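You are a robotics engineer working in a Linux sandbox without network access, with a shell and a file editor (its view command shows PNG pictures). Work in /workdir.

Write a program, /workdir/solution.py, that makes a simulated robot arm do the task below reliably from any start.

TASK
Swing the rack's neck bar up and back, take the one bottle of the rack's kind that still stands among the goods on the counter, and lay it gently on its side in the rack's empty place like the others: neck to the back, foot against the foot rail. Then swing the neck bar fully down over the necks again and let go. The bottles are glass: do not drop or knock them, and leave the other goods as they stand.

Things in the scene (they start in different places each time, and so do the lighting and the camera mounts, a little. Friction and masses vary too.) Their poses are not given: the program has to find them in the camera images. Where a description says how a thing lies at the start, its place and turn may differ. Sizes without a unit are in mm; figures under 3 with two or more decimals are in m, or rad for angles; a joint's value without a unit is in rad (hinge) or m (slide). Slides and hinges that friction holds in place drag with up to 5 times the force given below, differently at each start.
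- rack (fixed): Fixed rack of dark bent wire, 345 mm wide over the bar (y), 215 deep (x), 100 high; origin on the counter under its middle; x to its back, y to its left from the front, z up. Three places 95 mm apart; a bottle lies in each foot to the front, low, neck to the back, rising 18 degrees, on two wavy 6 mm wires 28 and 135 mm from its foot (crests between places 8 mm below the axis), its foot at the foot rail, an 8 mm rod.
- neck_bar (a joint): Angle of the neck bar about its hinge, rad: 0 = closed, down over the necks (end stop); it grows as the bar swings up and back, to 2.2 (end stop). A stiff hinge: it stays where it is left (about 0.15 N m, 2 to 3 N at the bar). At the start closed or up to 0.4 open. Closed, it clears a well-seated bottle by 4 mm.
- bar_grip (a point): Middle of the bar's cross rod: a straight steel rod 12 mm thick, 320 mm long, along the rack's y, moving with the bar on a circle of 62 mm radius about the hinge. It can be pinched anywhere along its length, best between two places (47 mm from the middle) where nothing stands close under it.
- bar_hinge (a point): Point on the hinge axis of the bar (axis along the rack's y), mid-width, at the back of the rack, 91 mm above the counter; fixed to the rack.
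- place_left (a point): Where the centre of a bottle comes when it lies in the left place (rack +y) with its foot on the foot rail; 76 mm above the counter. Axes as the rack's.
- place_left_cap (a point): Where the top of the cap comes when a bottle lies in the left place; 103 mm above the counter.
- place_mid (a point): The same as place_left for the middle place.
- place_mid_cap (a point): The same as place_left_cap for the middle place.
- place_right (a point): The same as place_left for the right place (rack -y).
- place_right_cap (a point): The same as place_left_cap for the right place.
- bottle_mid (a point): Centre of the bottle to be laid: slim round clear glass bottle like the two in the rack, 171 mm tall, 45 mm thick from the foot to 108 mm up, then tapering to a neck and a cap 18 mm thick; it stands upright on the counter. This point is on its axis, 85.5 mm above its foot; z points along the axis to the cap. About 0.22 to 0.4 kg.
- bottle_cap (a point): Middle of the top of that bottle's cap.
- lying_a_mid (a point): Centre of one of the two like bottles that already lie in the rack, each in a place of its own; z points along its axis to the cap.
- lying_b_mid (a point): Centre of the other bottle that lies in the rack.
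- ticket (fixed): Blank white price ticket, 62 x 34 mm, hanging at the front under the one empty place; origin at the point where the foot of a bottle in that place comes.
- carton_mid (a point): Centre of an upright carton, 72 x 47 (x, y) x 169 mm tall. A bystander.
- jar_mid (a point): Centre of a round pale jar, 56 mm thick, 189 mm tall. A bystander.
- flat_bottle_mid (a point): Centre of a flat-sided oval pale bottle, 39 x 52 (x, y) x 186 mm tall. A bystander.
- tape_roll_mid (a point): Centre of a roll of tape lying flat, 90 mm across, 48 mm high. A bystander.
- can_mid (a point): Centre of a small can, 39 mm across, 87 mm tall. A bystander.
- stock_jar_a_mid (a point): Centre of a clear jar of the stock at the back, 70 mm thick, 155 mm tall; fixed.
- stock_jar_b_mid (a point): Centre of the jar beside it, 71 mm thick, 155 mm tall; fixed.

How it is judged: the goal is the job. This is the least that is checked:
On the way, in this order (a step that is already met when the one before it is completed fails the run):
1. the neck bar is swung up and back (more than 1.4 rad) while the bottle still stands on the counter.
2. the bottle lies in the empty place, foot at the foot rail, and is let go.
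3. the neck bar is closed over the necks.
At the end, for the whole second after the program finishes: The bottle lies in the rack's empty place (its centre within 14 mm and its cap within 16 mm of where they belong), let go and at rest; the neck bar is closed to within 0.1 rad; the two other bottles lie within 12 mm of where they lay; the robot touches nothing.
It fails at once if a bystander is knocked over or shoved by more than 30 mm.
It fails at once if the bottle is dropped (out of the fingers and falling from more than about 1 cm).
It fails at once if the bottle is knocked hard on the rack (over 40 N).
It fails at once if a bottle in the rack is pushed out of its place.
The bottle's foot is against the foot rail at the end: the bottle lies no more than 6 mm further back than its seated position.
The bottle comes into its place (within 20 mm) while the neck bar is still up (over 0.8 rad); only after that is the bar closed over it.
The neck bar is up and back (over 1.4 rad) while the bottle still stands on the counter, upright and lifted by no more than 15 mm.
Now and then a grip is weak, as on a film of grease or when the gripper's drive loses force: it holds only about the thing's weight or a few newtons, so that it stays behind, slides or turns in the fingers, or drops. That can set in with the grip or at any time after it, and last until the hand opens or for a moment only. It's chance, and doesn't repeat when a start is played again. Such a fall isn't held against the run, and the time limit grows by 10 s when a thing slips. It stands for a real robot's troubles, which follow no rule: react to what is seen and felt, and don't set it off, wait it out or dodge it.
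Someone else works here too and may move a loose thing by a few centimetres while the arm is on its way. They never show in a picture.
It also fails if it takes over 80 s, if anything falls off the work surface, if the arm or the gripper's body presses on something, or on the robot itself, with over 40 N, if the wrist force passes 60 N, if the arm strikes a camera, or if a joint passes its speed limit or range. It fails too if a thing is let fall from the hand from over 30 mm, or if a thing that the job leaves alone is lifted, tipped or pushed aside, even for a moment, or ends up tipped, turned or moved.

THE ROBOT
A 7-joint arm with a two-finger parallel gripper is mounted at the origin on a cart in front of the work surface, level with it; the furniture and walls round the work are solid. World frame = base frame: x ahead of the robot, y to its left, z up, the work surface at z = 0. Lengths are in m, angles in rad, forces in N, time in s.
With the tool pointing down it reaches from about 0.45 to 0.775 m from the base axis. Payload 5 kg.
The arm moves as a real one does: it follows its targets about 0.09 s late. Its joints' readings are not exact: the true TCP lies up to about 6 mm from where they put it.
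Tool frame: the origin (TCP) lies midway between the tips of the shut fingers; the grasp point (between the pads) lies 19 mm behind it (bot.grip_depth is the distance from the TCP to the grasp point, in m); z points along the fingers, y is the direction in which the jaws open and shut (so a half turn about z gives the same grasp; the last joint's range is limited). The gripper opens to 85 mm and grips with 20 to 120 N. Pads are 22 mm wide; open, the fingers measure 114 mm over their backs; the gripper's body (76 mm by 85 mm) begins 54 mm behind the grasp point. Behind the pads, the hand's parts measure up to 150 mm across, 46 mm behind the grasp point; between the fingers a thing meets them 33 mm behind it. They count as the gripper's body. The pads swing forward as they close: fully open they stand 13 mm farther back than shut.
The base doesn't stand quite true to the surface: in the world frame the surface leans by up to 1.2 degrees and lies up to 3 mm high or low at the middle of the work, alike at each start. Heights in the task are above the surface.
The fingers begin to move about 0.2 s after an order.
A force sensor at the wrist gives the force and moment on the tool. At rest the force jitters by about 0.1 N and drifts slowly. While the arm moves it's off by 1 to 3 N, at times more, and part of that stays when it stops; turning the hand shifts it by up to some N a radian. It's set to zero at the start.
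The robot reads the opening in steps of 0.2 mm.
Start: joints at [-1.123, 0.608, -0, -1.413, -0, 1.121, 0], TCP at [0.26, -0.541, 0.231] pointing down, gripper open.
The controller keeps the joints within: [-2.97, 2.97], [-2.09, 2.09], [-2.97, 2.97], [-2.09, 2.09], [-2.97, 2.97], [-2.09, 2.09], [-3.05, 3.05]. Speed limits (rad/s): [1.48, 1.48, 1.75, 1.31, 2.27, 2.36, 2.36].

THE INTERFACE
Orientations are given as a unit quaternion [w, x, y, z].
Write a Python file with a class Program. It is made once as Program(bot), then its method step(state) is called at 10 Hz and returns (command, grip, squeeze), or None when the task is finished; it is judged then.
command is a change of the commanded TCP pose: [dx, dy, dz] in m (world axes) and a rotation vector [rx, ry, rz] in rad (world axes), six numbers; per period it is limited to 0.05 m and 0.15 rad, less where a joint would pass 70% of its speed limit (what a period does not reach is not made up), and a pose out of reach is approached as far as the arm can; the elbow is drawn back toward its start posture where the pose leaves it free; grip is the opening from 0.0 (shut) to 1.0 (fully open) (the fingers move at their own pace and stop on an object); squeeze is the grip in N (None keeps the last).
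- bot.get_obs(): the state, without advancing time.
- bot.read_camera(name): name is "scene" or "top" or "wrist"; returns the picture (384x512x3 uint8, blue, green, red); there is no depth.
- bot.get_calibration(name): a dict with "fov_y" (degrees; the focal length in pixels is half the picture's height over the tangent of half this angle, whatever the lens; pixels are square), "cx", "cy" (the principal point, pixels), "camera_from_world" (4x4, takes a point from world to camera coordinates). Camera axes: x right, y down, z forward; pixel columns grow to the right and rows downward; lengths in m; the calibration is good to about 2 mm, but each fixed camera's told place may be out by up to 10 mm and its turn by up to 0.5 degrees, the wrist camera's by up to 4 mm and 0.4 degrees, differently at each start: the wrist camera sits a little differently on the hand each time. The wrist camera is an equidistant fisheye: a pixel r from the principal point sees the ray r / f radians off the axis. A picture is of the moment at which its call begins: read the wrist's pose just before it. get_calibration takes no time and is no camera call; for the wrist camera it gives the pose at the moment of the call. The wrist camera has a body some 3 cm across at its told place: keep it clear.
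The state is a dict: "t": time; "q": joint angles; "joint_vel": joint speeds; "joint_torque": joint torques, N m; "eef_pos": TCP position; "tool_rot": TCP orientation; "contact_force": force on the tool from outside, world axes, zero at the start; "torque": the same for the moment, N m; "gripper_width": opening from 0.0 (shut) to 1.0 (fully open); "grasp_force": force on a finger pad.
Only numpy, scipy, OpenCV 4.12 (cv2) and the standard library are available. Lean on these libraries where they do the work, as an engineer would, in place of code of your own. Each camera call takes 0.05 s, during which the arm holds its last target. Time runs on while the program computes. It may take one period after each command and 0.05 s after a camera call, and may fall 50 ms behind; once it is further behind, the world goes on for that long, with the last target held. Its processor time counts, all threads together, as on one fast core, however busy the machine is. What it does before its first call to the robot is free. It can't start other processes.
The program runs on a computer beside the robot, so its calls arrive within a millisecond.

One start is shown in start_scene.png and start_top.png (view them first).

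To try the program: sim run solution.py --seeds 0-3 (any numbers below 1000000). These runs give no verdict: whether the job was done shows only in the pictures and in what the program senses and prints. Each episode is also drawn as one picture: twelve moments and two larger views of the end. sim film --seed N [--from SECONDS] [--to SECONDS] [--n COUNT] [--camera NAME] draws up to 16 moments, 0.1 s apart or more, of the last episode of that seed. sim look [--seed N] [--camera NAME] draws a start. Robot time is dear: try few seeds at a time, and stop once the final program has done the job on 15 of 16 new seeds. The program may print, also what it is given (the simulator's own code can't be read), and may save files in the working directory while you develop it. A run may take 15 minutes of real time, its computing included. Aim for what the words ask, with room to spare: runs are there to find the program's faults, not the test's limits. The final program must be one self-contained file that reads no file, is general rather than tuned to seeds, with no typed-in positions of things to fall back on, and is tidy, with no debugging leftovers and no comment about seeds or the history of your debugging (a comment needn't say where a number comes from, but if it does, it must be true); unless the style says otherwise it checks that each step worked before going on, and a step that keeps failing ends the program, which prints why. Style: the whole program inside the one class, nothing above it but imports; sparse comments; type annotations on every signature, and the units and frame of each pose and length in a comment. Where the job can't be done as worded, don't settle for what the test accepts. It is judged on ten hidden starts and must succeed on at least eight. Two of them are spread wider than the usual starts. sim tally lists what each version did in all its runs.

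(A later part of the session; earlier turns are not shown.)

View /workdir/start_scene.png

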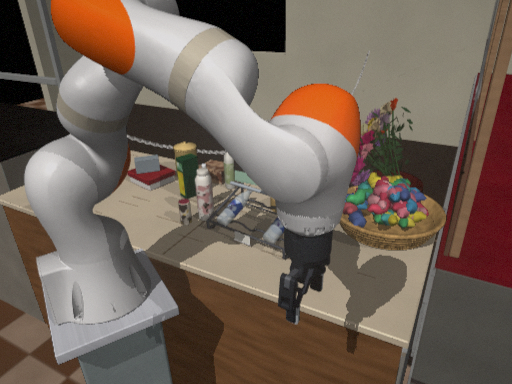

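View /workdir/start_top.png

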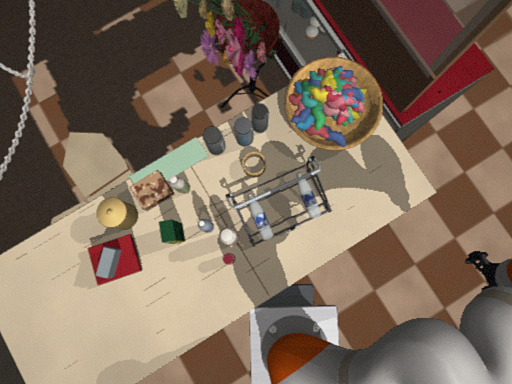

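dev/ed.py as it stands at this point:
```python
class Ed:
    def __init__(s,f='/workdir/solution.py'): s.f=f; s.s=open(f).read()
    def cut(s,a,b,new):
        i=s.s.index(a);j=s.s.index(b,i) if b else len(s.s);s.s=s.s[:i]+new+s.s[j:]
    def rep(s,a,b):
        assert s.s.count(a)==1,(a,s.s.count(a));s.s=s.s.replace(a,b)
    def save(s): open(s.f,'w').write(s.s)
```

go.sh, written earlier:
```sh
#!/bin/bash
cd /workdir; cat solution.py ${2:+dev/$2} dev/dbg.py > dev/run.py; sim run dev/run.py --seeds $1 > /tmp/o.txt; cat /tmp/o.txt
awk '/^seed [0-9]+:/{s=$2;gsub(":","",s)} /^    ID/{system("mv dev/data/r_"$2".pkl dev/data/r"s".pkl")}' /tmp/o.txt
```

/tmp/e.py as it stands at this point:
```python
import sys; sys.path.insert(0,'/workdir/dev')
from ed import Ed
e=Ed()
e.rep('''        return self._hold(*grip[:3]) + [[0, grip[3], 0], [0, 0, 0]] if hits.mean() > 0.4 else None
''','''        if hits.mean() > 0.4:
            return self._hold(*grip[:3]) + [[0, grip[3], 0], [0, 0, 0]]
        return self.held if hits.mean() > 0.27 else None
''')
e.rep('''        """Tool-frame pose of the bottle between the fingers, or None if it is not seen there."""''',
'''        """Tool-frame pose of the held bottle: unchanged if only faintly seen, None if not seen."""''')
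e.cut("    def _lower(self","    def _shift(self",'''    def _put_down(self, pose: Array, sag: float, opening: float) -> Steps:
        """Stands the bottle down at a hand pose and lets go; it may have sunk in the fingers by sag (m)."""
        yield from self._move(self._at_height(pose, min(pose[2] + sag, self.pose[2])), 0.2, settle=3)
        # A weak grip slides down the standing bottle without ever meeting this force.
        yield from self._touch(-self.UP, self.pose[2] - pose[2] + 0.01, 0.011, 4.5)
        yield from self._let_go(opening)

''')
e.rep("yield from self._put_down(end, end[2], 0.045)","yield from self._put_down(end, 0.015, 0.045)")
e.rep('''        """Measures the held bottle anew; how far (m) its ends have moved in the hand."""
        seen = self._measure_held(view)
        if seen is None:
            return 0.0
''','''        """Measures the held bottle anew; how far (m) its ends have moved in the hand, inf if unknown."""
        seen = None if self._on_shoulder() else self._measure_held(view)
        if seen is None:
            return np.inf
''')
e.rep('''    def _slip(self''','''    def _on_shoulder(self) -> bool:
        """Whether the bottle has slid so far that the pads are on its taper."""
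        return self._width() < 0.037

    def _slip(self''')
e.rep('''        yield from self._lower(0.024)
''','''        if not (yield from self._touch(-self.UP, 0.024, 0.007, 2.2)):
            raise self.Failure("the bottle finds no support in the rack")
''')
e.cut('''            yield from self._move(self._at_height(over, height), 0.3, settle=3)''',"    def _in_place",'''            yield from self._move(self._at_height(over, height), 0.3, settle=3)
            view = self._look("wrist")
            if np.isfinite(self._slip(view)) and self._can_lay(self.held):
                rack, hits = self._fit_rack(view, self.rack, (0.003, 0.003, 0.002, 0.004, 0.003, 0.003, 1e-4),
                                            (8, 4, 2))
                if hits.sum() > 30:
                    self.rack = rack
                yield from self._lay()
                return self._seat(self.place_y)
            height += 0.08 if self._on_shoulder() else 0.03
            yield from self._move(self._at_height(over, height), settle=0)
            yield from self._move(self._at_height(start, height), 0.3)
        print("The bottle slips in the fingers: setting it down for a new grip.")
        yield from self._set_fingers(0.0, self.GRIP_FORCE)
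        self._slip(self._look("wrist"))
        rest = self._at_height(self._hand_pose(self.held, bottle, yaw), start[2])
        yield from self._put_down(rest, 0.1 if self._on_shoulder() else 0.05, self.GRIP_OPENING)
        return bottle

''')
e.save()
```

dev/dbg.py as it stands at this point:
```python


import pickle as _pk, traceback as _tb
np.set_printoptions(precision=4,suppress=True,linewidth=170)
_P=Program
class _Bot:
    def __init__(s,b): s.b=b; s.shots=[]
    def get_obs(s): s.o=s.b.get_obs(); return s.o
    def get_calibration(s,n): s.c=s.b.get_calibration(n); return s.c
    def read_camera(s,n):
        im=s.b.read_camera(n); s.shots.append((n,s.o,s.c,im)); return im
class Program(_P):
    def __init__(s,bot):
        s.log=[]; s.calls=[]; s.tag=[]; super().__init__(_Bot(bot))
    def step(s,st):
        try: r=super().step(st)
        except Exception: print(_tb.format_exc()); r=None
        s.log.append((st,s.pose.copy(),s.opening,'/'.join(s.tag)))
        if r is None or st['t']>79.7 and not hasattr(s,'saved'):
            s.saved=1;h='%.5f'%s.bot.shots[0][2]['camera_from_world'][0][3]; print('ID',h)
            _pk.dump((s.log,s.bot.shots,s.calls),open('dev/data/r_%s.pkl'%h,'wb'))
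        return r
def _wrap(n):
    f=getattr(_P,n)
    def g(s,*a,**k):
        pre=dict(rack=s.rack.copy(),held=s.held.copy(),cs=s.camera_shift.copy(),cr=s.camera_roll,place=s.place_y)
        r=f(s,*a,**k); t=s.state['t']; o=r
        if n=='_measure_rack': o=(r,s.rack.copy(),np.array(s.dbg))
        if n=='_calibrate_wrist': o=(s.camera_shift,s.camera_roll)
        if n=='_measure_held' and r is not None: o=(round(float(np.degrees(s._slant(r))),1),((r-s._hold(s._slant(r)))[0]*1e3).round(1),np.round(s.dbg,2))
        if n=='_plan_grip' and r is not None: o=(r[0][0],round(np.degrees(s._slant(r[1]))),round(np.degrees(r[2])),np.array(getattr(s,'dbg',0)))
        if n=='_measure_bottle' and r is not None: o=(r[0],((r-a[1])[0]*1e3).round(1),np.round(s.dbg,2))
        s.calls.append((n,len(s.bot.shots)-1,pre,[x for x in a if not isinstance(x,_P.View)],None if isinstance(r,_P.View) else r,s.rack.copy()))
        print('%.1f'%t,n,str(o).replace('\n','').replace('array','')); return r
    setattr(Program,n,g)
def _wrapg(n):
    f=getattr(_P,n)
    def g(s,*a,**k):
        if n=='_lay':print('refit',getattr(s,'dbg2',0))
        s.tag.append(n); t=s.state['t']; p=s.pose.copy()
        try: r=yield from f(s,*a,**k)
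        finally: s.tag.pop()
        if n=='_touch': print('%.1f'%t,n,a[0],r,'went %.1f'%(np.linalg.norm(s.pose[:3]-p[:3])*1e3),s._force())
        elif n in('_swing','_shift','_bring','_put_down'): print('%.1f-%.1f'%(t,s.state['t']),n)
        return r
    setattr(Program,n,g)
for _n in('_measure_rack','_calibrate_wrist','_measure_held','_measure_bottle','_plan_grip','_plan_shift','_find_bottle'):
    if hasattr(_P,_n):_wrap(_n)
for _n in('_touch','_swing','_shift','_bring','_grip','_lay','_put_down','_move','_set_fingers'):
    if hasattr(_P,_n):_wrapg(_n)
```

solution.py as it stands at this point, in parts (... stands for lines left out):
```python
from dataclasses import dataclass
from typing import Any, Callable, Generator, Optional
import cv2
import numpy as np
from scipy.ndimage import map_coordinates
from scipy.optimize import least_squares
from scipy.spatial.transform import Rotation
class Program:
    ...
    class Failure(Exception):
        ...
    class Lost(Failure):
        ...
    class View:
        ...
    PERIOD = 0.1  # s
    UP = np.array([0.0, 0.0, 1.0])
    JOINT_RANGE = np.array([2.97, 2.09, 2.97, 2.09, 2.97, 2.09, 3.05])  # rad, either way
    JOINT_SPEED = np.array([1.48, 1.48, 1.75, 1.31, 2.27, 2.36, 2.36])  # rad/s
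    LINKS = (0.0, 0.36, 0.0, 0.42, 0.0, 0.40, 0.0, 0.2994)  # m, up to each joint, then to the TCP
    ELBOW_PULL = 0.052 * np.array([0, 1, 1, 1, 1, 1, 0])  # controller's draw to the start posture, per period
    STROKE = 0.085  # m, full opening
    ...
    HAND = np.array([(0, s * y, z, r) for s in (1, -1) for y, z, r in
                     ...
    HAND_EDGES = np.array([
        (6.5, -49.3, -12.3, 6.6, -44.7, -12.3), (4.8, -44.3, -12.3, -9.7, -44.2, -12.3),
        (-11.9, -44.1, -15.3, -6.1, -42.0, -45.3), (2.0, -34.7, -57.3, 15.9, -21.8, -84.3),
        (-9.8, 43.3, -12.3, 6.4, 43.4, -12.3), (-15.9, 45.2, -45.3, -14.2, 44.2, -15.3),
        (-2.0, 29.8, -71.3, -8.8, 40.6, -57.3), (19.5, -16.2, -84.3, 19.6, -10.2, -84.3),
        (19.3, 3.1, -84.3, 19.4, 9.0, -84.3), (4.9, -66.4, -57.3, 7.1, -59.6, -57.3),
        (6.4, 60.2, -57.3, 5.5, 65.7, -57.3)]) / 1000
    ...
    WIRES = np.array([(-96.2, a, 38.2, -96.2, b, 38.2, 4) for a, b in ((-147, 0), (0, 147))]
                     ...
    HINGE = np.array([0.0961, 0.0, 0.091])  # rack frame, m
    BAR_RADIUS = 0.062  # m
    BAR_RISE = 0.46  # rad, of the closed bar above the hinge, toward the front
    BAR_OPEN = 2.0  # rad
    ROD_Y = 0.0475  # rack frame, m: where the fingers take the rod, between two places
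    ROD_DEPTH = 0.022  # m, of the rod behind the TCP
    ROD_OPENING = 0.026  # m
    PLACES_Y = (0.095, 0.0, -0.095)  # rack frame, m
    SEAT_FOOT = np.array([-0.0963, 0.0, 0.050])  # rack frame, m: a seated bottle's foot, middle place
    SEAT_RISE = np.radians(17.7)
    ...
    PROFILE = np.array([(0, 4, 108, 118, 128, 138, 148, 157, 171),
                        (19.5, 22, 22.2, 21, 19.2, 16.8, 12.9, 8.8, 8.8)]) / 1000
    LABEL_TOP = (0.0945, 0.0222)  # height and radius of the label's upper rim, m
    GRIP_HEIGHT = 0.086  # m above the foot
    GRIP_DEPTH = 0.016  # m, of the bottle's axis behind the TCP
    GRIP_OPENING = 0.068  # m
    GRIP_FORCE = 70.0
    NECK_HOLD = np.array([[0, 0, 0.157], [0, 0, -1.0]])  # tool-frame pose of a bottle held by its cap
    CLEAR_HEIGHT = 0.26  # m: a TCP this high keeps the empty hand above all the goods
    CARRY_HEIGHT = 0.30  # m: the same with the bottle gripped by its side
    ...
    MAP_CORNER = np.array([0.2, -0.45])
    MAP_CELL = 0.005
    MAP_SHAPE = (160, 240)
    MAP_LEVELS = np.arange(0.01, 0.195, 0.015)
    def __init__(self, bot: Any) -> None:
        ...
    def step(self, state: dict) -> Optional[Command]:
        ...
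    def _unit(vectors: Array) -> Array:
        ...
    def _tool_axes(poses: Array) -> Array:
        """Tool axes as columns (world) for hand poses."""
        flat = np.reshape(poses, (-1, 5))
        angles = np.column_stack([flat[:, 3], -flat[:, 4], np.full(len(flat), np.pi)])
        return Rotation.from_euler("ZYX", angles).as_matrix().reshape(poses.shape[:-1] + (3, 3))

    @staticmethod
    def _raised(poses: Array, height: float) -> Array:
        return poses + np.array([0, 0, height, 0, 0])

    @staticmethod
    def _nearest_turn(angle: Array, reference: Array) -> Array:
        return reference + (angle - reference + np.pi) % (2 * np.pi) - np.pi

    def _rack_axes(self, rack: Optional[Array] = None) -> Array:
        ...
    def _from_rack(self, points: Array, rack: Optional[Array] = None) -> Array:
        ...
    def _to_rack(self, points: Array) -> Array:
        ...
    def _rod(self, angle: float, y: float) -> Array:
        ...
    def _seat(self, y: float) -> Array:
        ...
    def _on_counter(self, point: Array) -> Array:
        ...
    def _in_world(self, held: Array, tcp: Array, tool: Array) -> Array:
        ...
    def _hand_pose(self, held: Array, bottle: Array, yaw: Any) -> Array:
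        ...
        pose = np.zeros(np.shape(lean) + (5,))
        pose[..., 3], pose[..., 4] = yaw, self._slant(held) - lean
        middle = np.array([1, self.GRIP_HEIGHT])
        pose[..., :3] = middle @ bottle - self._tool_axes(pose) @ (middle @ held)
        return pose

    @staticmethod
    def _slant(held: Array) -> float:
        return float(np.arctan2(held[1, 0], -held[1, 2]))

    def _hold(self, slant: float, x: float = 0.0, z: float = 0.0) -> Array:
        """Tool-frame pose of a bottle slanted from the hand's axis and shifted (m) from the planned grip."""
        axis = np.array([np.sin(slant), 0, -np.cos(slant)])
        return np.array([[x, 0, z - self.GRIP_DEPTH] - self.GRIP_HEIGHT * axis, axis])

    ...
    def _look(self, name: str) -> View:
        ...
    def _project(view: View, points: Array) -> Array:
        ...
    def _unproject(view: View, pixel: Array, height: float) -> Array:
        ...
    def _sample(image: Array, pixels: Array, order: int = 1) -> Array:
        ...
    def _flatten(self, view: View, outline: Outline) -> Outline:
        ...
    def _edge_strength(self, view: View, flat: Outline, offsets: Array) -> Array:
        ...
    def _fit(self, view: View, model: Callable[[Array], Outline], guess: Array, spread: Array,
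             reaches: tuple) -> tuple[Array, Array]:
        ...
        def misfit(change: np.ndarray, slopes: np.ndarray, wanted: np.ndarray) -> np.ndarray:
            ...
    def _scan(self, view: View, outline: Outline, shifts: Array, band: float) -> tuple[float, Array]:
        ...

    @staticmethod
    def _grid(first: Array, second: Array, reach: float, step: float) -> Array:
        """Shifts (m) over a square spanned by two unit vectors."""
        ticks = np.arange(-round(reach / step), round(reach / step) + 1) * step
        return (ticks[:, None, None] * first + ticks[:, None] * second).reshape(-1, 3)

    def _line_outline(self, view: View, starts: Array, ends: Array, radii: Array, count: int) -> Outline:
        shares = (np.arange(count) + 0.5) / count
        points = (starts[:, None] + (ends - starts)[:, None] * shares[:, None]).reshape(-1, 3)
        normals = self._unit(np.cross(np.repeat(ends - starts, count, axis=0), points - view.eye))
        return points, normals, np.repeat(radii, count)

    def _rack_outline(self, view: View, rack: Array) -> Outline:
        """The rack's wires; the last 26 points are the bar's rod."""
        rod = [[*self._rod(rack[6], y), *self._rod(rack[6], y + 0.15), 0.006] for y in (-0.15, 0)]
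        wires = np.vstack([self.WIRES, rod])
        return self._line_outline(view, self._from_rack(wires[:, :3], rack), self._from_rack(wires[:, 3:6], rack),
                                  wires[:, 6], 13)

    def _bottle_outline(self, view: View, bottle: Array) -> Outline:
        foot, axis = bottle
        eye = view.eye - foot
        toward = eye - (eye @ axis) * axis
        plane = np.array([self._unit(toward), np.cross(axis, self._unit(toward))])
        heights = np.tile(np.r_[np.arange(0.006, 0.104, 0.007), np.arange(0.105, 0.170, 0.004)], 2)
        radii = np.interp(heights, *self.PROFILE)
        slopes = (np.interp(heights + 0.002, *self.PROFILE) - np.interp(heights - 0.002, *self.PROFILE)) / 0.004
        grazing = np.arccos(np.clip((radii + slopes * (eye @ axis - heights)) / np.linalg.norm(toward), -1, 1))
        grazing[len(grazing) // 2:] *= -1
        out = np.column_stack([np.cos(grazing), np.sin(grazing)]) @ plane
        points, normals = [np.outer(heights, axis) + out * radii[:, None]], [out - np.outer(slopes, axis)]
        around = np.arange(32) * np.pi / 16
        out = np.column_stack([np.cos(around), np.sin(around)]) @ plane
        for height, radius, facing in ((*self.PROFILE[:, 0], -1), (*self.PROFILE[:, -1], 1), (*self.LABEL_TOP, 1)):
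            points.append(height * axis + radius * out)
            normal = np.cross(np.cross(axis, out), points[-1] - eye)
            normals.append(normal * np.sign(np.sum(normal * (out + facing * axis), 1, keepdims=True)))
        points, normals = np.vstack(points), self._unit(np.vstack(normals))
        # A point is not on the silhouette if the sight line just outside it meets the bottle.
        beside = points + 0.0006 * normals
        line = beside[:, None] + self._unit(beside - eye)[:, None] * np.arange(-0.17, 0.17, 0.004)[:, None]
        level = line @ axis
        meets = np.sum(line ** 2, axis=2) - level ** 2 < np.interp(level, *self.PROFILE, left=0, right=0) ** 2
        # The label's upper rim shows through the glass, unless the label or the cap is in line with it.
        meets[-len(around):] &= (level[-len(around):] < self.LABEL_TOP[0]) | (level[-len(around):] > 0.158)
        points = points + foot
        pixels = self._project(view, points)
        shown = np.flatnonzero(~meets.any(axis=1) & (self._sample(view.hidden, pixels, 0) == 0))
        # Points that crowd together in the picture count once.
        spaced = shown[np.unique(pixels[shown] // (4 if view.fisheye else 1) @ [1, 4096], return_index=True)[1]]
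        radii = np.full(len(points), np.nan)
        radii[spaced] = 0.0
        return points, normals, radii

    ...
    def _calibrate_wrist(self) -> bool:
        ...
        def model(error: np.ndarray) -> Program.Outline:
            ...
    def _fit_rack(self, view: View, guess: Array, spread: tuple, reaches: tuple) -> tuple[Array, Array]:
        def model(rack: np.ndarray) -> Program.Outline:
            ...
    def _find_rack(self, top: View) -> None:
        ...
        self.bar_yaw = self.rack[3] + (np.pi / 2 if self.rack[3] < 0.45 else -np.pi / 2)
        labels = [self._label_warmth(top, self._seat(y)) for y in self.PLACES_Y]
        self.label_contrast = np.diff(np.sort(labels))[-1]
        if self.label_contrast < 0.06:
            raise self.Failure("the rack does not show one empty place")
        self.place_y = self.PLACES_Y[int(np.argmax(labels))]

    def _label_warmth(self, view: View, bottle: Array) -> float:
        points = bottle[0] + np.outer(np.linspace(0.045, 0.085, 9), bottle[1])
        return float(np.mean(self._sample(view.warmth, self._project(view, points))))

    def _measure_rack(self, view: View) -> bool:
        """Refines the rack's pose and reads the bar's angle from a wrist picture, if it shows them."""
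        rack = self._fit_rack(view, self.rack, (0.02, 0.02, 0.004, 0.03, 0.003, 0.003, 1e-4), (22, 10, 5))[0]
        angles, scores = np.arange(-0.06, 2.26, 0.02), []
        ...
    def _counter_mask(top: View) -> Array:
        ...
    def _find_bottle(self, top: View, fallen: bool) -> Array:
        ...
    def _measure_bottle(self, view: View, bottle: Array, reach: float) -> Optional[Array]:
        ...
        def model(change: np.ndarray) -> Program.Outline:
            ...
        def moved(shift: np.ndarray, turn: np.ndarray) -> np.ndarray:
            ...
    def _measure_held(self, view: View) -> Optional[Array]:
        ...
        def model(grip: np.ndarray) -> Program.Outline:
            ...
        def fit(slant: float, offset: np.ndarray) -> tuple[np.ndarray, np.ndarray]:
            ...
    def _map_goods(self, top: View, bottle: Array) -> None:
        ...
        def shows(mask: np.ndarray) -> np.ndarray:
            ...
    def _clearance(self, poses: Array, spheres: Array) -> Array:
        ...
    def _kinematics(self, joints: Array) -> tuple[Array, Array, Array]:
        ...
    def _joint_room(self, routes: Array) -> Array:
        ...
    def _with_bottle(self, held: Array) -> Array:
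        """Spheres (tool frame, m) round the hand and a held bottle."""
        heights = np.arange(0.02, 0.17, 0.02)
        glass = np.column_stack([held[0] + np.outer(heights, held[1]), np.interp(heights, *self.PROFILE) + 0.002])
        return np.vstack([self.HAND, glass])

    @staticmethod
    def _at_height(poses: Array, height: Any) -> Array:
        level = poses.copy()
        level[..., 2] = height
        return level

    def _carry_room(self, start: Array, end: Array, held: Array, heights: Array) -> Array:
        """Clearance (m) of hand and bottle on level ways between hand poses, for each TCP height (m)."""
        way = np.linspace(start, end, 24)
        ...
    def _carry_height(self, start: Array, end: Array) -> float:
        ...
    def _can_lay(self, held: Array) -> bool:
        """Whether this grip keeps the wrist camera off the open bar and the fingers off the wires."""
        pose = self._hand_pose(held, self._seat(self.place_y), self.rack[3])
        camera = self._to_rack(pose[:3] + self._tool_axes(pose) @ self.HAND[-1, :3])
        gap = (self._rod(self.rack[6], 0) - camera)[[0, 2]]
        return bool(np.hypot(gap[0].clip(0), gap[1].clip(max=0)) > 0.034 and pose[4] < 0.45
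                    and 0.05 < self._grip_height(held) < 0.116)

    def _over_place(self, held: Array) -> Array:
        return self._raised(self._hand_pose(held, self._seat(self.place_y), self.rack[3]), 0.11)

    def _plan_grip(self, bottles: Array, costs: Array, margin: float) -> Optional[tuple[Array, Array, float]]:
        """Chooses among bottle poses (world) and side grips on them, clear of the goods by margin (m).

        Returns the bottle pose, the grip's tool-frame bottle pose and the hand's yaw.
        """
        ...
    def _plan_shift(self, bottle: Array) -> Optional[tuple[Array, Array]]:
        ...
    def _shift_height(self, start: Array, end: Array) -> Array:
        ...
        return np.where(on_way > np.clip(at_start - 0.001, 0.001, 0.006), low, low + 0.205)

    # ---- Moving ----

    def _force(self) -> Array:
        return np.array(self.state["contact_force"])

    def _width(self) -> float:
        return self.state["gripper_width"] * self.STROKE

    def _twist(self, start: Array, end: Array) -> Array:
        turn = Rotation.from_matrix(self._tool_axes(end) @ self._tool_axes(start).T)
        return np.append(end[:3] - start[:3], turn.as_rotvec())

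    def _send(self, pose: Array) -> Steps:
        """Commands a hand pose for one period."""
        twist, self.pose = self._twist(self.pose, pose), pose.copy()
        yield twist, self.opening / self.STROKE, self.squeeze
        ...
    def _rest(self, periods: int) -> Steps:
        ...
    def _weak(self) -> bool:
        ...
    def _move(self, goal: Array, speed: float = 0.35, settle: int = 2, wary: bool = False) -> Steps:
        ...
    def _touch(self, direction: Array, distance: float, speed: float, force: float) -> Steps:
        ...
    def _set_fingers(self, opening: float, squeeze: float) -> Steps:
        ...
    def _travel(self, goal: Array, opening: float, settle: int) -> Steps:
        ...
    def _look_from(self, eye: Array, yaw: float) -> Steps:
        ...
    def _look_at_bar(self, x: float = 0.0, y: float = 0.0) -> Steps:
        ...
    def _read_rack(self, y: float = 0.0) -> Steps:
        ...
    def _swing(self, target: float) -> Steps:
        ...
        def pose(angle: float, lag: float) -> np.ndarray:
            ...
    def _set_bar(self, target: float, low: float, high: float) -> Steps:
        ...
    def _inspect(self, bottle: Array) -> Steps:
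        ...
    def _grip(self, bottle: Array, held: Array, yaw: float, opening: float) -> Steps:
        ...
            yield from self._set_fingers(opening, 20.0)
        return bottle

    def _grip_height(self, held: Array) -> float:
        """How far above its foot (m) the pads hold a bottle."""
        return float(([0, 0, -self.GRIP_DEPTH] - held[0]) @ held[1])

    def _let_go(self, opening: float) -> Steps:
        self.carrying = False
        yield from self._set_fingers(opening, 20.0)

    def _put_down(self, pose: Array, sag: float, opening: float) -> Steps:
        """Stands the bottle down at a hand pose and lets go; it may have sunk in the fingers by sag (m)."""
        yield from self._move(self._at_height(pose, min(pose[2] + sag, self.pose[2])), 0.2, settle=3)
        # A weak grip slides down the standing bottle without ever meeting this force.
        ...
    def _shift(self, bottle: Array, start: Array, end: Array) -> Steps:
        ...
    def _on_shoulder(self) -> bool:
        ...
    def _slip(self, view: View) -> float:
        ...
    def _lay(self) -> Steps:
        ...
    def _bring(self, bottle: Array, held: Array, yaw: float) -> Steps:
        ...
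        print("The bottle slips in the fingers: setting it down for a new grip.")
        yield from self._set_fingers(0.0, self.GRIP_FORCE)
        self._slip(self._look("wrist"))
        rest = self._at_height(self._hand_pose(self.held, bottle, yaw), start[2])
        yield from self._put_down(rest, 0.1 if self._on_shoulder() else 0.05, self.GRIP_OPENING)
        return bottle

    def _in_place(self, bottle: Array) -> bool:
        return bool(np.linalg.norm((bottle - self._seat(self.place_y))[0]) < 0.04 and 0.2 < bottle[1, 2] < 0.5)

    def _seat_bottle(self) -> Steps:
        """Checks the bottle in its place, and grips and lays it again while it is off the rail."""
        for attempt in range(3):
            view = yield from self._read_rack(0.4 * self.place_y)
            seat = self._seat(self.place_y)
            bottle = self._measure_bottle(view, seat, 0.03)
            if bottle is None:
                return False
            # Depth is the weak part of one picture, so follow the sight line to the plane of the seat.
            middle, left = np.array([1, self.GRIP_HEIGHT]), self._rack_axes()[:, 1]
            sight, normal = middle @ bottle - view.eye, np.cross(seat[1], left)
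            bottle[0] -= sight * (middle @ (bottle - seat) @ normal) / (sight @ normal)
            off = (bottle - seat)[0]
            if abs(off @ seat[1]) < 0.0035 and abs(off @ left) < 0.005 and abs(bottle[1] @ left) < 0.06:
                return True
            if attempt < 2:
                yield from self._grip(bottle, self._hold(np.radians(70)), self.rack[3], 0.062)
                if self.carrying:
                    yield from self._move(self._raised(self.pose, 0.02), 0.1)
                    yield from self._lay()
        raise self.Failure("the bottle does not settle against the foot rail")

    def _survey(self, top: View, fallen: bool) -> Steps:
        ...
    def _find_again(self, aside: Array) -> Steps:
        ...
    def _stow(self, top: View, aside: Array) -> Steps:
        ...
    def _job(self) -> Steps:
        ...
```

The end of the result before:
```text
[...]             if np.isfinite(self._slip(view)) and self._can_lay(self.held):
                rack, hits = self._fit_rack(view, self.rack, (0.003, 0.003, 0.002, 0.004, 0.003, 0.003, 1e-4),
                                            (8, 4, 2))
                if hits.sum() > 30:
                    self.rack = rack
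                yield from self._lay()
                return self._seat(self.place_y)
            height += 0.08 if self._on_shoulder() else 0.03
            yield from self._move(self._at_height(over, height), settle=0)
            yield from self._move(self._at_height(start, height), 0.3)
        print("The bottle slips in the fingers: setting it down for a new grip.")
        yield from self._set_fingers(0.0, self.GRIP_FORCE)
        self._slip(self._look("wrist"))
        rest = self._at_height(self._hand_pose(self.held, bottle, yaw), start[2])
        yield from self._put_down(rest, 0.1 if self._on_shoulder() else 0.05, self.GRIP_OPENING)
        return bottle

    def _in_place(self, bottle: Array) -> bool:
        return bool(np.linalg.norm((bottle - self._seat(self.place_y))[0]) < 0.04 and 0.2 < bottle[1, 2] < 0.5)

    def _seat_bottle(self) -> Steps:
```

```bash
cd /workdir/dev && cat > /tmp/e.py <<'E'
import sys; sys.path.insert(0,'/workdir/dev')
from ed import Ed
e=Ed()
e.rep("return self._width() < 0.037","return self._width() < 0.04")
e.rep("0.1 if self._on_shoulder() else 0.05,","0.1 if self._on_shoulder() else 0.055,")
e.rep('''        self._slip(self._look("wrist"))
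        if self._can_lay(self.held):
            pose = self._hand_pose(self.held, behind, self.rack[3])
        yield from self._move(self._raised(pose, 0.006), 0.06, settle=3)
        if not (yield from self._touch(-self.UP, 0.024, 0.007, 2.2)):
''','''        if np.isfinite(self._slip(self._look("wrist"))) and self._can_lay(self.held):
            pose = self._hand_pose(self.held, behind, self.rack[3])
            yield from self._move(self._raised(pose, 0.006), 0.06, settle=3)
        if not (yield from self._touch(-self.UP, self.pose[2] - pose[2] + 0.018, 0.007, 2.2)):
''')
e.save()
E
python3 /tmp/e.py
cat > hook_loose.py <<'E'

_Q=Program
class Program(_Q):
    phase=0
    def step(s,st):
        r=_Q.step(s,st)
        if r is None: return r
        side=s.carrying and abs(s._slant(s.held))>.5
        if s.phase==0 and side: s.phase=1; print('HOOK loose from grip',st['t'])
        if s.phase==1:
            if not s.carrying: s.phase=2
            else: return r[0],44.6/85,20.
        if s.phase in(2,3) and side and st['eef_pos'][2]>.1:
            s.phase+=1; print('HOOK loose moment',st['t']); return r[0],46/85,20.
        return r
E
./go.sh 21 hook_drop.py | grep -v "calibrate\|_measure_rack";./go.sh 5 hook_loose.py | grep -v "calibrate\|_measure_rack"
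```

```text
seed 21: ran (59.66 s, 1.51 s of it while the program computed)
  peaks (forces smoothed over 0.04 s; joint_speed as a share of its limit): {'wrist_N': 18.15, 'joint_speed': 0.65}
  printed:
    4.0-10.0 _swing
    11.6 _find_bottle [[ 0.4966  0.2877 -0.0003] [ 0.      0.      1.    ]]
    13.7 _measure_bottle (([ 0.4944,  0.2841, -0.0009]), ([-2.1, -3.6, -0.6]), np.float64(1.0))
    13.7 _plan_grip (([ 0.4944,  0.2841, -0.0009]), 48, -50, ([ 0.057 ,  0.2491, 37.    ]))
    17.0 _measure_bottle (([ 0.4949,  0.2857, -0.0024]), ([ 0.4,  1.6, -1.5]), np.float64(0.94))
    17.9 _measure_bottle (([ 0.4953,  0.2863, -0.0001]), ([0.4, 0.7, 2.3]), np.float64(0.74))
    19.2 _measure_held (47.7, ([-0.4,  0. ,  1.4]), ([ 0.6, 39. ]))
    19.8 _measure_held (47.5, ([-0.5, -0.1,  1.7]), ([ 0.61, 38.  ]))
    HOOK drop 20.1
    HOOK drop 20.2
    HOOK drop 20.3
    The bottle slips in the fingers: setting it down for a new grip.
    Looking again: the bottle fell out of the fingers.
    25.3 _find_bottle [[ 0.4965  0.2884 -0.0003] [ 0.      0.      1.    ]]
    29.7 _measure_bottle (([ 0.4943,  0.2861, -0.0005]), ([-2.2, -2.3, -0.2]), np.float64(1.0))
    29.7 _plan_grip (([ 0.4943,  0.2861, -0.0005]), 48, -50, ([ 0.057 ,  0.2507, 37.    ]))
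    33.0 _measure_bottle (([ 0.4944,  0.2882, -0.0016]), ([ 0.2,  2.1, -1.1]), np.float64(0.89))
    33.9 _measure_bottle (([0.4948, 0.2889, 0.    ]), ([0.3, 0.7, 1.7]), np.float64(0.77))
    35.2 _measure_held (47.7, ([-0.5,  0.1,  1.5]), ([ 0.63, 40.  ]))
    35.7 _measure_held (47.7, ([-1. , -0.2,  3.1]), ([ 0.55, 35.  ,  0.56, 35.  ]))
    37.2 _measure_held (47.2, ([-0.3, -0.2,  1.2]), ([ 0.54, 33.  ,  0.39, 26.  ]))
    40.1 _measure_held (48.0, ([-1.2, -1. ,  0.7]), ([ 0.51, 34.  ,  0.51, 34.  ]))
    refit 0
    41.8 _measure_held (47.2, ([-0.4, -0.3,  1.4]), ([ 0.65, 43.  ]))
    42.5 _touch [-0. -0. -1.] True went 3.5 [-2.768   2.2345  0.1377]
    43.8 _touch [-0.9481 -0.0546 -0.3133] True went 7.2 [5.2079 0.4412 0.4336]
    45.1 _touch [-0. -0. -1.] True went 1.2 [6.706  0.6325 0.7941]
    29.7-46.0 _bring
    48.9 _measure_bottle (([ 0.4641, -0.0954,  0.0503]), ([-0.6, -0.2, -0.7]), np.float64(0.87))
    48.9-56.5 _swing
    The bottle lies in the rack and the neck bar is closed.
    ID 0.08454
seed 21 drawn, picture: /workdir/pics/film_133_21.png
1 run
seed 5: ran (67.47 s, 1.42 s of it while the program computed)
  peaks (forces smoothed over 0.04 s; joint_speed as a share of its limit): {'wrist_N': 18.07, 'joint_speed': 0.68}
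  printed:
    4.0-9.7 _swing
    11.3 _find_bottle [[ 0.4215  0.5168 -0.0025] [ 0.      0.      1.    ]]
    13.9 _measure_bottle (([ 0.4169,  0.5187, -0.002 ]), ([-4.6,  1.9,  0.5]), np.float64(1.0))
    13.9 _plan_grip (([ 0.4169,  0.5187, -0.002 ]), 48, 63, ([ 0.014 ,  0.1428, 11.    ]))
    16.3 _measure_bottle (([ 0.417 ,  0.5191, -0.0028]), ([ 0.1,  0.4, -0.8]), np.float64(0.96))
    17.2 _measure_bottle (([ 0.4172,  0.5198, -0.0023]), ([0.2, 0.7, 0.4]), np.float64(0.86))
    18.5 _measure_held (47.6, ([ 0.2, -0.8,  0.8]), ([ 0.75, 51.  ]))
    HOOK loose from grip 18.4833
    The bottle slips in the fingers: setting it down for a new grip.
    19.4 _measure_held (47.6, ([-9.3, -0.8,  7.2]), ([ 0.46, 26.  ,  0.84, 49.  ]))
    20.1 _touch [-0. -0. -1.] False went 20.9 [-0.4846 -0.8187  0.9152]
    19.4-22.6 _put_down
    13.9-22.6 _bring
    22.6 _plan_grip (([ 0.4172,  0.5198, -0.0023]), 48, 67, ([0.009, 0.156, 9.   ]))
    24.6 _measure_bottle (([ 0.4155,  0.5186, -0.0017]), ([-1.7, -1.2,  0.6]), np.float64(0.95))
    25.5 _measure_bottle (([ 0.4157,  0.5194, -0.0025]), ([ 0.3,  0.8, -0.7]), np.float64(0.89))
    26.9 _measure_held (47.6, ([ 0.5, -0.9,  0.2]), ([ 0.77, 50.  ]))
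    27.4 _measure_held (47.5, ([ 0.4, -0.9,  0.3]), ([ 0.8, 55. ]))
    HOOK loose moment 27.75
    HOOK loose moment 27.85
    The bottle slips in the fingers: setting it down for a new grip.
    Looking again: the bottle fell out of the fingers.
    33.4 _find_bottle [[ 0.4363  0.51   -0.0022] [ 0.      0.      1.    ]]
    39.1 _measure_bottle (([ 0.4327,  0.5141, -0.0016]), ([-3.6,  4.1,  0.6]), np.float64(1.0))
    39.1 _plan_grip (([ 0.4327,  0.5141, -0.0016]), 48, 62, ([ 0.017 ,  0.1619, 20.    ]))
    41.5 _measure_bottle (([ 0.4328,  0.5146, -0.0022]), ([ 0. ,  0.6, -0.6]), np.float64(0.95))
    42.5 _measure_bottle (([ 0.4328,  0.5153, -0.0018]), ([0. , 0.7, 0.4]), np.float64(0.84))
    43.7 _measure_held (47.9, ([-0.3, -0.5,  1.7]), ([ 0.81, 51.  ]))
    44.2 _measure_held (47.8, ([-0.4, -0.5,  1.7]), ([ 0.81, 52.  ]))
    45.8 _measure_held (48.1, ([-0.7, -0.3,  2.9]), ([ 0.67, 45.  ]))
    48.5 _measure_held (49.1, ([-1.8, -1.1,  1.5]), ([ 0.55, 33.  ,  0.56, 35.  ]))
    refit 0
    50.3 _measure_held (47.7, ([-0.5, -0.3,  2. ]), ([ 0.72, 44.  ]))
    51.0 _touch [-0. -0. -1.] True went 3.5 [-1.0094 -2.7104 -0.5878]
    52.3 _touch [-0.9443 -0.0922 -0.316 ] True went 5.6 [ 3.0461 -0.0771 -0.6743]
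    53.4 _touch [-0. -0. -1.] True went 1.2 [ 4.4301 -0.2307 -0.0507]
    39.1-54.3 _bring
    57.2 _measure_bottle (([0.4206, 0.0052, 0.0501]), ([-0.2,  0.4,  0.1]), np.float64(0.8))
    57.2-64.3 _swing
    The bottle lies in the rack and the neck bar is closed.
    ID 0.11076
seed 5 drawn, picture: /workdir/pics/film_134_5.png
1 run
```

```bash
cd /workdir/dev && cat > hook_lie.py <<'E'

_Q=Program
class Program(_Q):
    fired=0
    def _bring(s,bottle,held,yaw):
        if s.fired: return (yield from _Q._bring(s,bottle,held,yaw))
        s.fired=1
        yield from s._grip(bottle,held,yaw,s.GRIP_OPENING)
        yield from s._move(s._at_height(s.pose,.3))
        best=None
        for x in np.arange(.3,.7,.02):
          for y in np.arange(.1,.6,.02):
            if not .52<np.hypot(x,y)<.66: continue
            for a in np.arctan2(y,x)+np.array([-.9,-.5,0,.5,.9]):
                ax=np.array([np.cos(a)*.94,np.sin(a)*.94,.34]);B=np.array([[x,y,.03]-.086*ax*[1,1,0],ax])
                g=s._hand_pose(s.held,B,a);c=s._clearance(g,s._with_bottle(s.held))
                if best is None or c>best[0]:best=c,g
        print('HOOK lie',best)
        yield from s._move(s._at_height(best[1],.3));yield from s._move(best[1],.2)
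        yield from s._let_go(.07)
        raise s.Lost('hook')
E
./go.sh 21 hook_lie.py | grep -v "calibrate\|_measure_rack"
```

```text
seed 21: ran (64.55 s, 1.3 s of it while the program computed)
  peaks (forces smoothed over 0.04 s; joint_speed as a share of its limit): {'wrist_N': 17.33, 'joint_speed': 0.64}
  printed:
    4.0-10.0 _swing
    11.6 _find_bottle [[ 0.4966  0.2876 -0.0004] [ 0.      0.      1.    ]]
    13.6 _measure_bottle (([ 0.4944,  0.284 , -0.0009]), ([-2.1, -3.6, -0.5]), np.float64(0.95))
    13.6 _plan_grip (([ 0.4944,  0.284 , -0.0009]), 48, -50, ([ 0.057 ,  0.2489, 37.    ]))
    16.9 _measure_bottle (([ 0.4948,  0.2858, -0.0019]), ([ 0.4,  1.8, -1. ]), np.float64(0.92))
    17.9 _measure_bottle (([ 0.4953,  0.2863, -0.0003]), ([0.4, 0.5, 1.6]), np.float64(0.75))
    HOOK lie (np.float64(0.080937974691391), array([ 0.334 ,  0.4002,  0.0444, -0.0337, -0.386 ]))
    Looking again: hook.
    30.2 _find_bottle [[0.2651 0.4191 0.0176] [1.     0.     0.    ]]
    35.0 _measure_bottle (([0.2666, 0.4145, 0.0179]), ([ 1.6, -4.6,  0.2]), np.float64(0.98))
    35.0 _plan_grip (([0.2666, 0.4145, 0.0179]), 72, 0, ([0.0669, 0.4188, 3.    ]))
    37.5 _measure_bottle (([0.2653, 0.4161, 0.0185]), ([-1.4,  1.6,  0.6]), np.float64(0.94))
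    38.8 _measure_bottle (([0.2659, 0.4176, 0.0205]), ([0.6, 1.5, 2.1]), np.float64(0.9))
    40.0 _measure_held (73.5, ([ 0.2, -0.3,  1.3]), ([ 0.84, 58.  ]))
    40.5 _measure_held (73.0, ([ 0.2, -0.3,  1.4]), ([ 0.89, 62.  ]))
    42.2 _measure_held (73.1, ([ 0.1, -0.2,  1.5]), ([ 0.88, 60.  ]))
    45.0 _measure_held (73.4, ([ 0.7, -0.2,  0.1]), ([ 0.54, 37.  ,  0.54, 37.  ]))
    refit 0
    46.6 _measure_held (72.5, ([ 0.1, -0.3,  1. ]), ([ 0.85, 60.  ]))
    47.3 _touch [-0. -0. -1.] True went 3.5 [-2.0648  3.2179 -0.3386]
    48.6 _touch [-0.9492 -0.0546 -0.31  ] True went 8.0 [5.7208 0.6807 0.0574]
    50.0 _touch [-0. -0. -1.] True went 1.2 [6.5296 0.8832 1.0676]
    35.0-50.9 _bring
    53.8 _measure_bottle (([ 0.4644, -0.0956,  0.0507]), ([-0.4, -0.6, -0.1]), np.float64(0.87))
    53.8-61.4 _swing
    The bottle lies in the rack and the neck bar is closed.
    ID 0.08454
seed 21 drawn, picture: /workdir/pics/film_135_21.png
1 run
```

```bash
cd /workdir && cp solution.py dev/solution_dbg.py && sed -i '/self\.dbg/d; /self\.heights = heights/d' solution.py && grep -n "dbg\|heights = heights" solution.py; python3 -m pyflakes solution.py 2>&1 | head; awk 'length>120' solution.py; for n in $(grep -oP '^    (def \K\w+|\K[A-Z_]+(?= =))' solution.py); do c=$(grep -c "\b$n\b" solution.py); [ $c -lt 2 ] && echo unused $n; done
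cd dev; sed -i 's/^class Program(_P):/class Program(_P):\n    dbg=0/' dbg.py
cat > hook_reseat.py <<'E'

_Q=Program
class Program(_Q):
    fired=0
    def _measure_bottle(s,view,bottle,reach):
        r=_Q._measure_bottle(s,view,bottle,reach)
        if r is not None and .2<bottle[1,2]<.5 and not s.fired:
            s.fired=1; print('HOOK off rail'); r[0]+=.005*r[1]
        return r
E
./go.sh 6 hook_reseat.py | grep -v "calibrate\|_measure_rack"
```

```text
unused __init__
seed 6: ran (55.08 s, 0.53 s of it while the program computed)
  peaks (forces smoothed over 0.04 s; joint_speed as a share of its limit): {'wrist_N': 17.75, 'joint_speed': 0.66}
  printed:
    4.2-10.2 _swing
    11.8 _find_bottle [[0.6401 0.2554 0.0022] [0.     0.     1.    ]]
    13.7 _measure_bottle (([0.6421, 0.2563, 0.0026]), ([2. , 0.9, 0.4]), np.int64(0))
    13.7 _plan_grip (([0.6421, 0.2563, 0.0026]), 48, -22, (0))
    16.5 _measure_bottle (([ 0.6424,  0.2577, -0.0005]), ([ 0.3,  1.4, -3.1]), np.int64(0))
    17.4 _measure_bottle (([0.6429, 0.2573, 0.0004]), ([ 0.5, -0.4,  0.9]), np.int64(0))
    18.7 _measure_held (47.7, ([ 0.7, -0.5,  0.4]), np.int64(0))
    19.2 _measure_held (46.4, ([ 1.4, -0.9, -0.9]), np.int64(0))
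    20.6 _measure_held (47.4, ([ 1.2, -1. , -0.4]), np.int64(0))
    23.2 _measure_held (48.1, ([-0. , -0.9,  0.5]), np.int64(0))
    refit 0
    24.8 _measure_held (47.5, ([ 0.7, -0.5,  0.3]), np.int64(0))
    25.5 _touch [-0. -0. -1.] True went 3.5 [-2.111  -2.723   0.3529]
    26.8 _touch [-0.8965 -0.3177 -0.3089] True went 6.4 [5.9594 3.1826 1.7763]
    28.0 _touch [-0. -0. -1.] True went 0.6 [6.2827 2.5175 1.3874]
    13.7-28.8 _bring
    HOOK off rail
    31.7 _measure_bottle (([ 0.4316, -0.055 ,  0.0528]), ([4.2, 0.7, 0.8]), np.int64(0))
    34.1 _measure_bottle (([ 0.4261, -0.0542,  0.0508]), ([-5.8,  0.6, -2.7]), np.int64(0))
    35.2 _measure_bottle (([ 0.4271, -0.0542,  0.0513]), ([1. , 0. , 0.5]), np.int64(0))
    refit 0
    37.6 _measure_held (69.6, ([ 0.4, -0.6,  0.7]), np.int64(0))
    38.4 _touch [-0. -0. -1.] True went 3.5 [-3.0888  1.7693 -1.6748]
    39.6 _touch [-0.8955 -0.3192 -0.3101] True went 8.0 [ 3.1549  2.5525 -1.0098]
    41.0 _touch [-0. -0. -1.] True went 1.2 [ 4.1659  1.3036 -0.0785]
    44.9 _measure_bottle (([ 0.4271, -0.056 ,  0.0513]), ([-0.4, -0.2, -0.8]), np.int64(0))
    44.9-51.9 _swing
    The bottle lies in the rack and the neck bar is closed.
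    ID 0.07808
seed 6 drawn, picture: /workdir/pics/film_136_6.png
1 run
```

```bash
cd /workdir/dev && cat > /tmp/e.py <<'E'
import sys; sys.path.insert(0,'/workdir/dev')
from ed import Ed
e=Ed()
e.rep('''"""Checks the bottle in its place, and grips and lays it again while it is off the rail."""''','''"""Lays the bottle again while it is seen off the rail; False if it is not seen in its place."""''')
e.rep('''    def _in_place(self, bottle: Array) -> bool:
''','''    def _in_place(self, bottle: Array) -> bool:
        """Whether a bottle pose (world) is roughly that of the seat."""
''')
e.rep('''    def _let_go(self, opening: float) -> Steps:
''','''    def _let_go(self, opening: float) -> Steps:
        """Opens the fingers to an opening (m)."""
''')
e.rep('''    def _width(self) -> float:
''','''    def _width(self) -> float:
        """The fingers' opening, m."""
''')
e.rep('''    def _twist(self, start: Array, end: Array) -> Array:
''','''    def _twist(self, start: Array, end: Array) -> Array:
        """Shift (m) and rotation vector between two hand poses, world axes."""
''')
e.rep('''    def _over_place(self, held: Array) -> Array:
''','''    def _over_place(self, held: Array) -> Array:
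        """The hand pose that holds the bottle 0.11 m above its seat."""
''')
e.rep('''    def _bottle_outline(self, view: View, bottle: Array) -> Outline:
''','''    def _bottle_outline(self, view: View, bottle: Array) -> Outline:
        """The silhouette and label rim of a bottle at a world pose."""
''')
e.rep('''count: int) -> Outline:
''','''count: int) -> Outline:
        """Points along straight wires from starts to ends (world, m) with these radii (m)."""
''')
e.rep('''    def _label_warmth(self, view: View, bottle: Array) -> float:
''','''    def _label_warmth(self, view: View, bottle: Array) -> float:
        """Mean warmth where the blue label of a bottle at a world pose would show."""
''')
e.rep('''    def _slant(held: Array) -> float:
''','''    def _slant(held: Array) -> float:
        """The angle between a held bottle (tool frame) and the hand's axis."""
''')
e.rep('''    def _raised(poses: Array, height: float) -> Array:
''','''    def _raised(poses: Array, height: float) -> Array:
        """Hand poses moved up by a height, m."""
''')
e.rep('''    def _at_height(poses: Array, height: Any) -> Array:
''','''    def _at_height(poses: Array, height: Any) -> Array:
        """Hand poses with the TCP put at a world height, m."""
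''')
e.save()
E
python3 /tmp/e.py; cd ..; sim run solution.py --seeds 100-103
```

```text
seed 100: ran (41.24 s, 0.49 s of it while the program computed)
  peaks (forces smoothed over 0.04 s; joint_speed as a share of its limit): {'wrist_N': 17.28, 'joint_speed': 0.65}
  printed:
    The bottle lies in the rack and the neck bar is closed.
seed 101: ran (41.28 s, 0.53 s of it while the program computed)
  peaks (forces smoothed over 0.04 s; joint_speed as a share of its limit): {'wrist_N': 17.31, 'joint_speed': 0.68}
  printed:
    The bottle lies in the rack and the neck bar is closed.
seed 102: ran (40.49 s, 0.34 s of it while the program computed)
  peaks (forces smoothed over 0.04 s; joint_speed as a share of its limit): {'wrist_N': 17.56, 'joint_speed': 0.63}; upsets: ['bottle was moved 26 mm at 5.2 s']
  printed:
    The bottle lies in the rack and the neck bar is closed.
seed 103: ran (55.7 s, 0.55 s of it while the program computed)
  peaks (forces smoothed over 0.04 s; joint_speed as a share of its limit): {'wrist_N': 18.24, 'joint_speed': 0.64}; upsets: ['bottle was moved 18 mm at 13.8 s']
  printed:
    The bottle lies in the rack and the neck bar is closed.
seed 100 drawn, picture: /workdir/pics/film_140_100.png
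seed 101 drawn, picture: /workdir/pics/film_140_101.png
seed 102 drawn, picture: /workdir/pics/film_140_102.png
seed 103 drawn, picture: /workdir/pics/film_140_103.png
4 run
```

View /workdir/pics/film_140_103.png

```bash
cd /workdir; sim run solution.py --seeds 104-109
```

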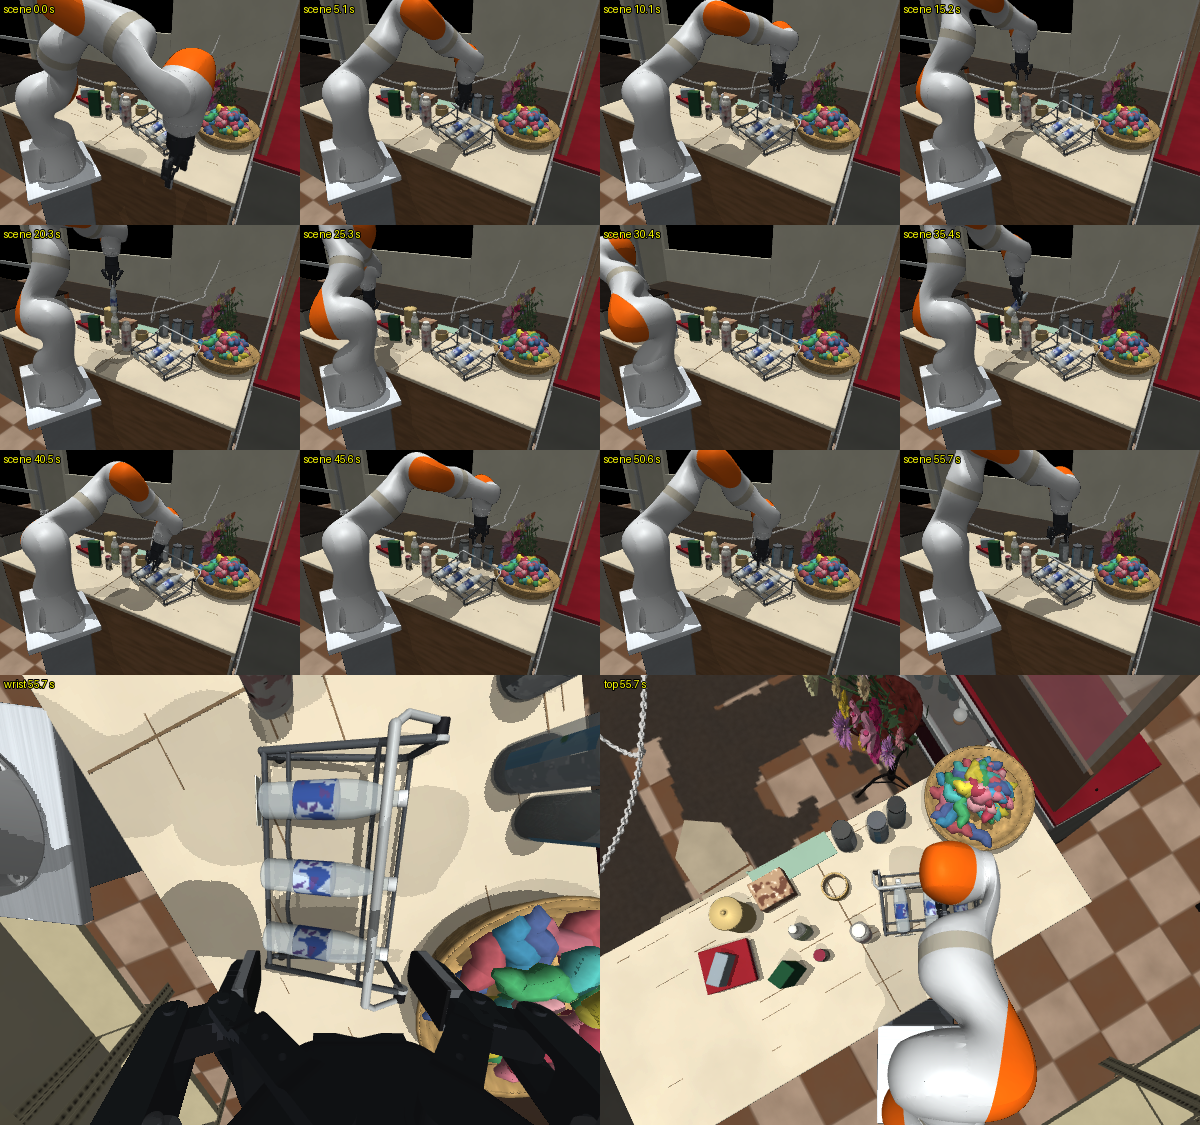

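```text
seed 104: ran (43.9 s, 0.45 s of it while the program computed)
  peaks (forces smoothed over 0.04 s; joint_speed as a share of its limit): {'wrist_N': 17.93, 'joint_speed': 0.6}
  printed:
    The bottle lies in the rack and the neck bar is closed.
seed 105: ran (52.66 s, 0.41 s of it while the program computed)
  peaks (forces smoothed over 0.04 s; joint_speed as a share of its limit): {'wrist_N': 32.36, 'joint_speed': 0.68}; upsets: ['bottle was moved 29 mm at 15.4 s']
  printed:
    The bottle lies in the rack and the neck bar is closed.
seed 106: ran (41.83 s, 0.47 s of it while the program computed)
  peaks (forces smoothed over 0.04 s; joint_speed as a share of its limit): {'wrist_N': 25.46, 'joint_speed': 0.64}
  printed:
    The bottle lies in the rack and the neck bar is closed.
seed 107: ran (53.87 s, 0.52 s of it while the program computed)
  peaks (forces smoothed over 0.04 s; joint_speed as a share of its limit): {'wrist_N': 31.69, 'joint_speed': 0.67}
  printed:
    The bottle lies in the rack and the neck bar is closed.
seed 108: ran (44.12 s, 0.52 s of it while the program computed)
  peaks (forces smoothed over 0.04 s; joint_speed as a share of its limit): {'wrist_N': 17.4, 'joint_speed': 0.62}; upsets: ['bottle was moved 27 mm at 15.4 s']
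  printed:
    The bottle lies in the rack and the neck bar is closed.
seed 109: ran (43.8 s, 0.25 s of it while the program computed)
  peaks (forces smoothed over 0.04 s; joint_speed as a share of its limit): {'wrist_N': 18.23, 'joint_speed': 0.6}
  printed:
    The bottle lies in the rack and the neck bar is closed.
seed 104 drawn, picture: /workdir/pics/film_146_104.png
seed 105 drawn, picture: /workdir/pics/film_146_105.png
seed 106 drawn, picture: /workdir/pics/film_146_106.png
seed 107 drawn, picture: /workdir/pics/film_146_107.png
seed 108 drawn, picture: /workdir/pics/film_146_108.png
seed 109 drawn, picture: /workdir/pics/film_146_109.png
6 run
```

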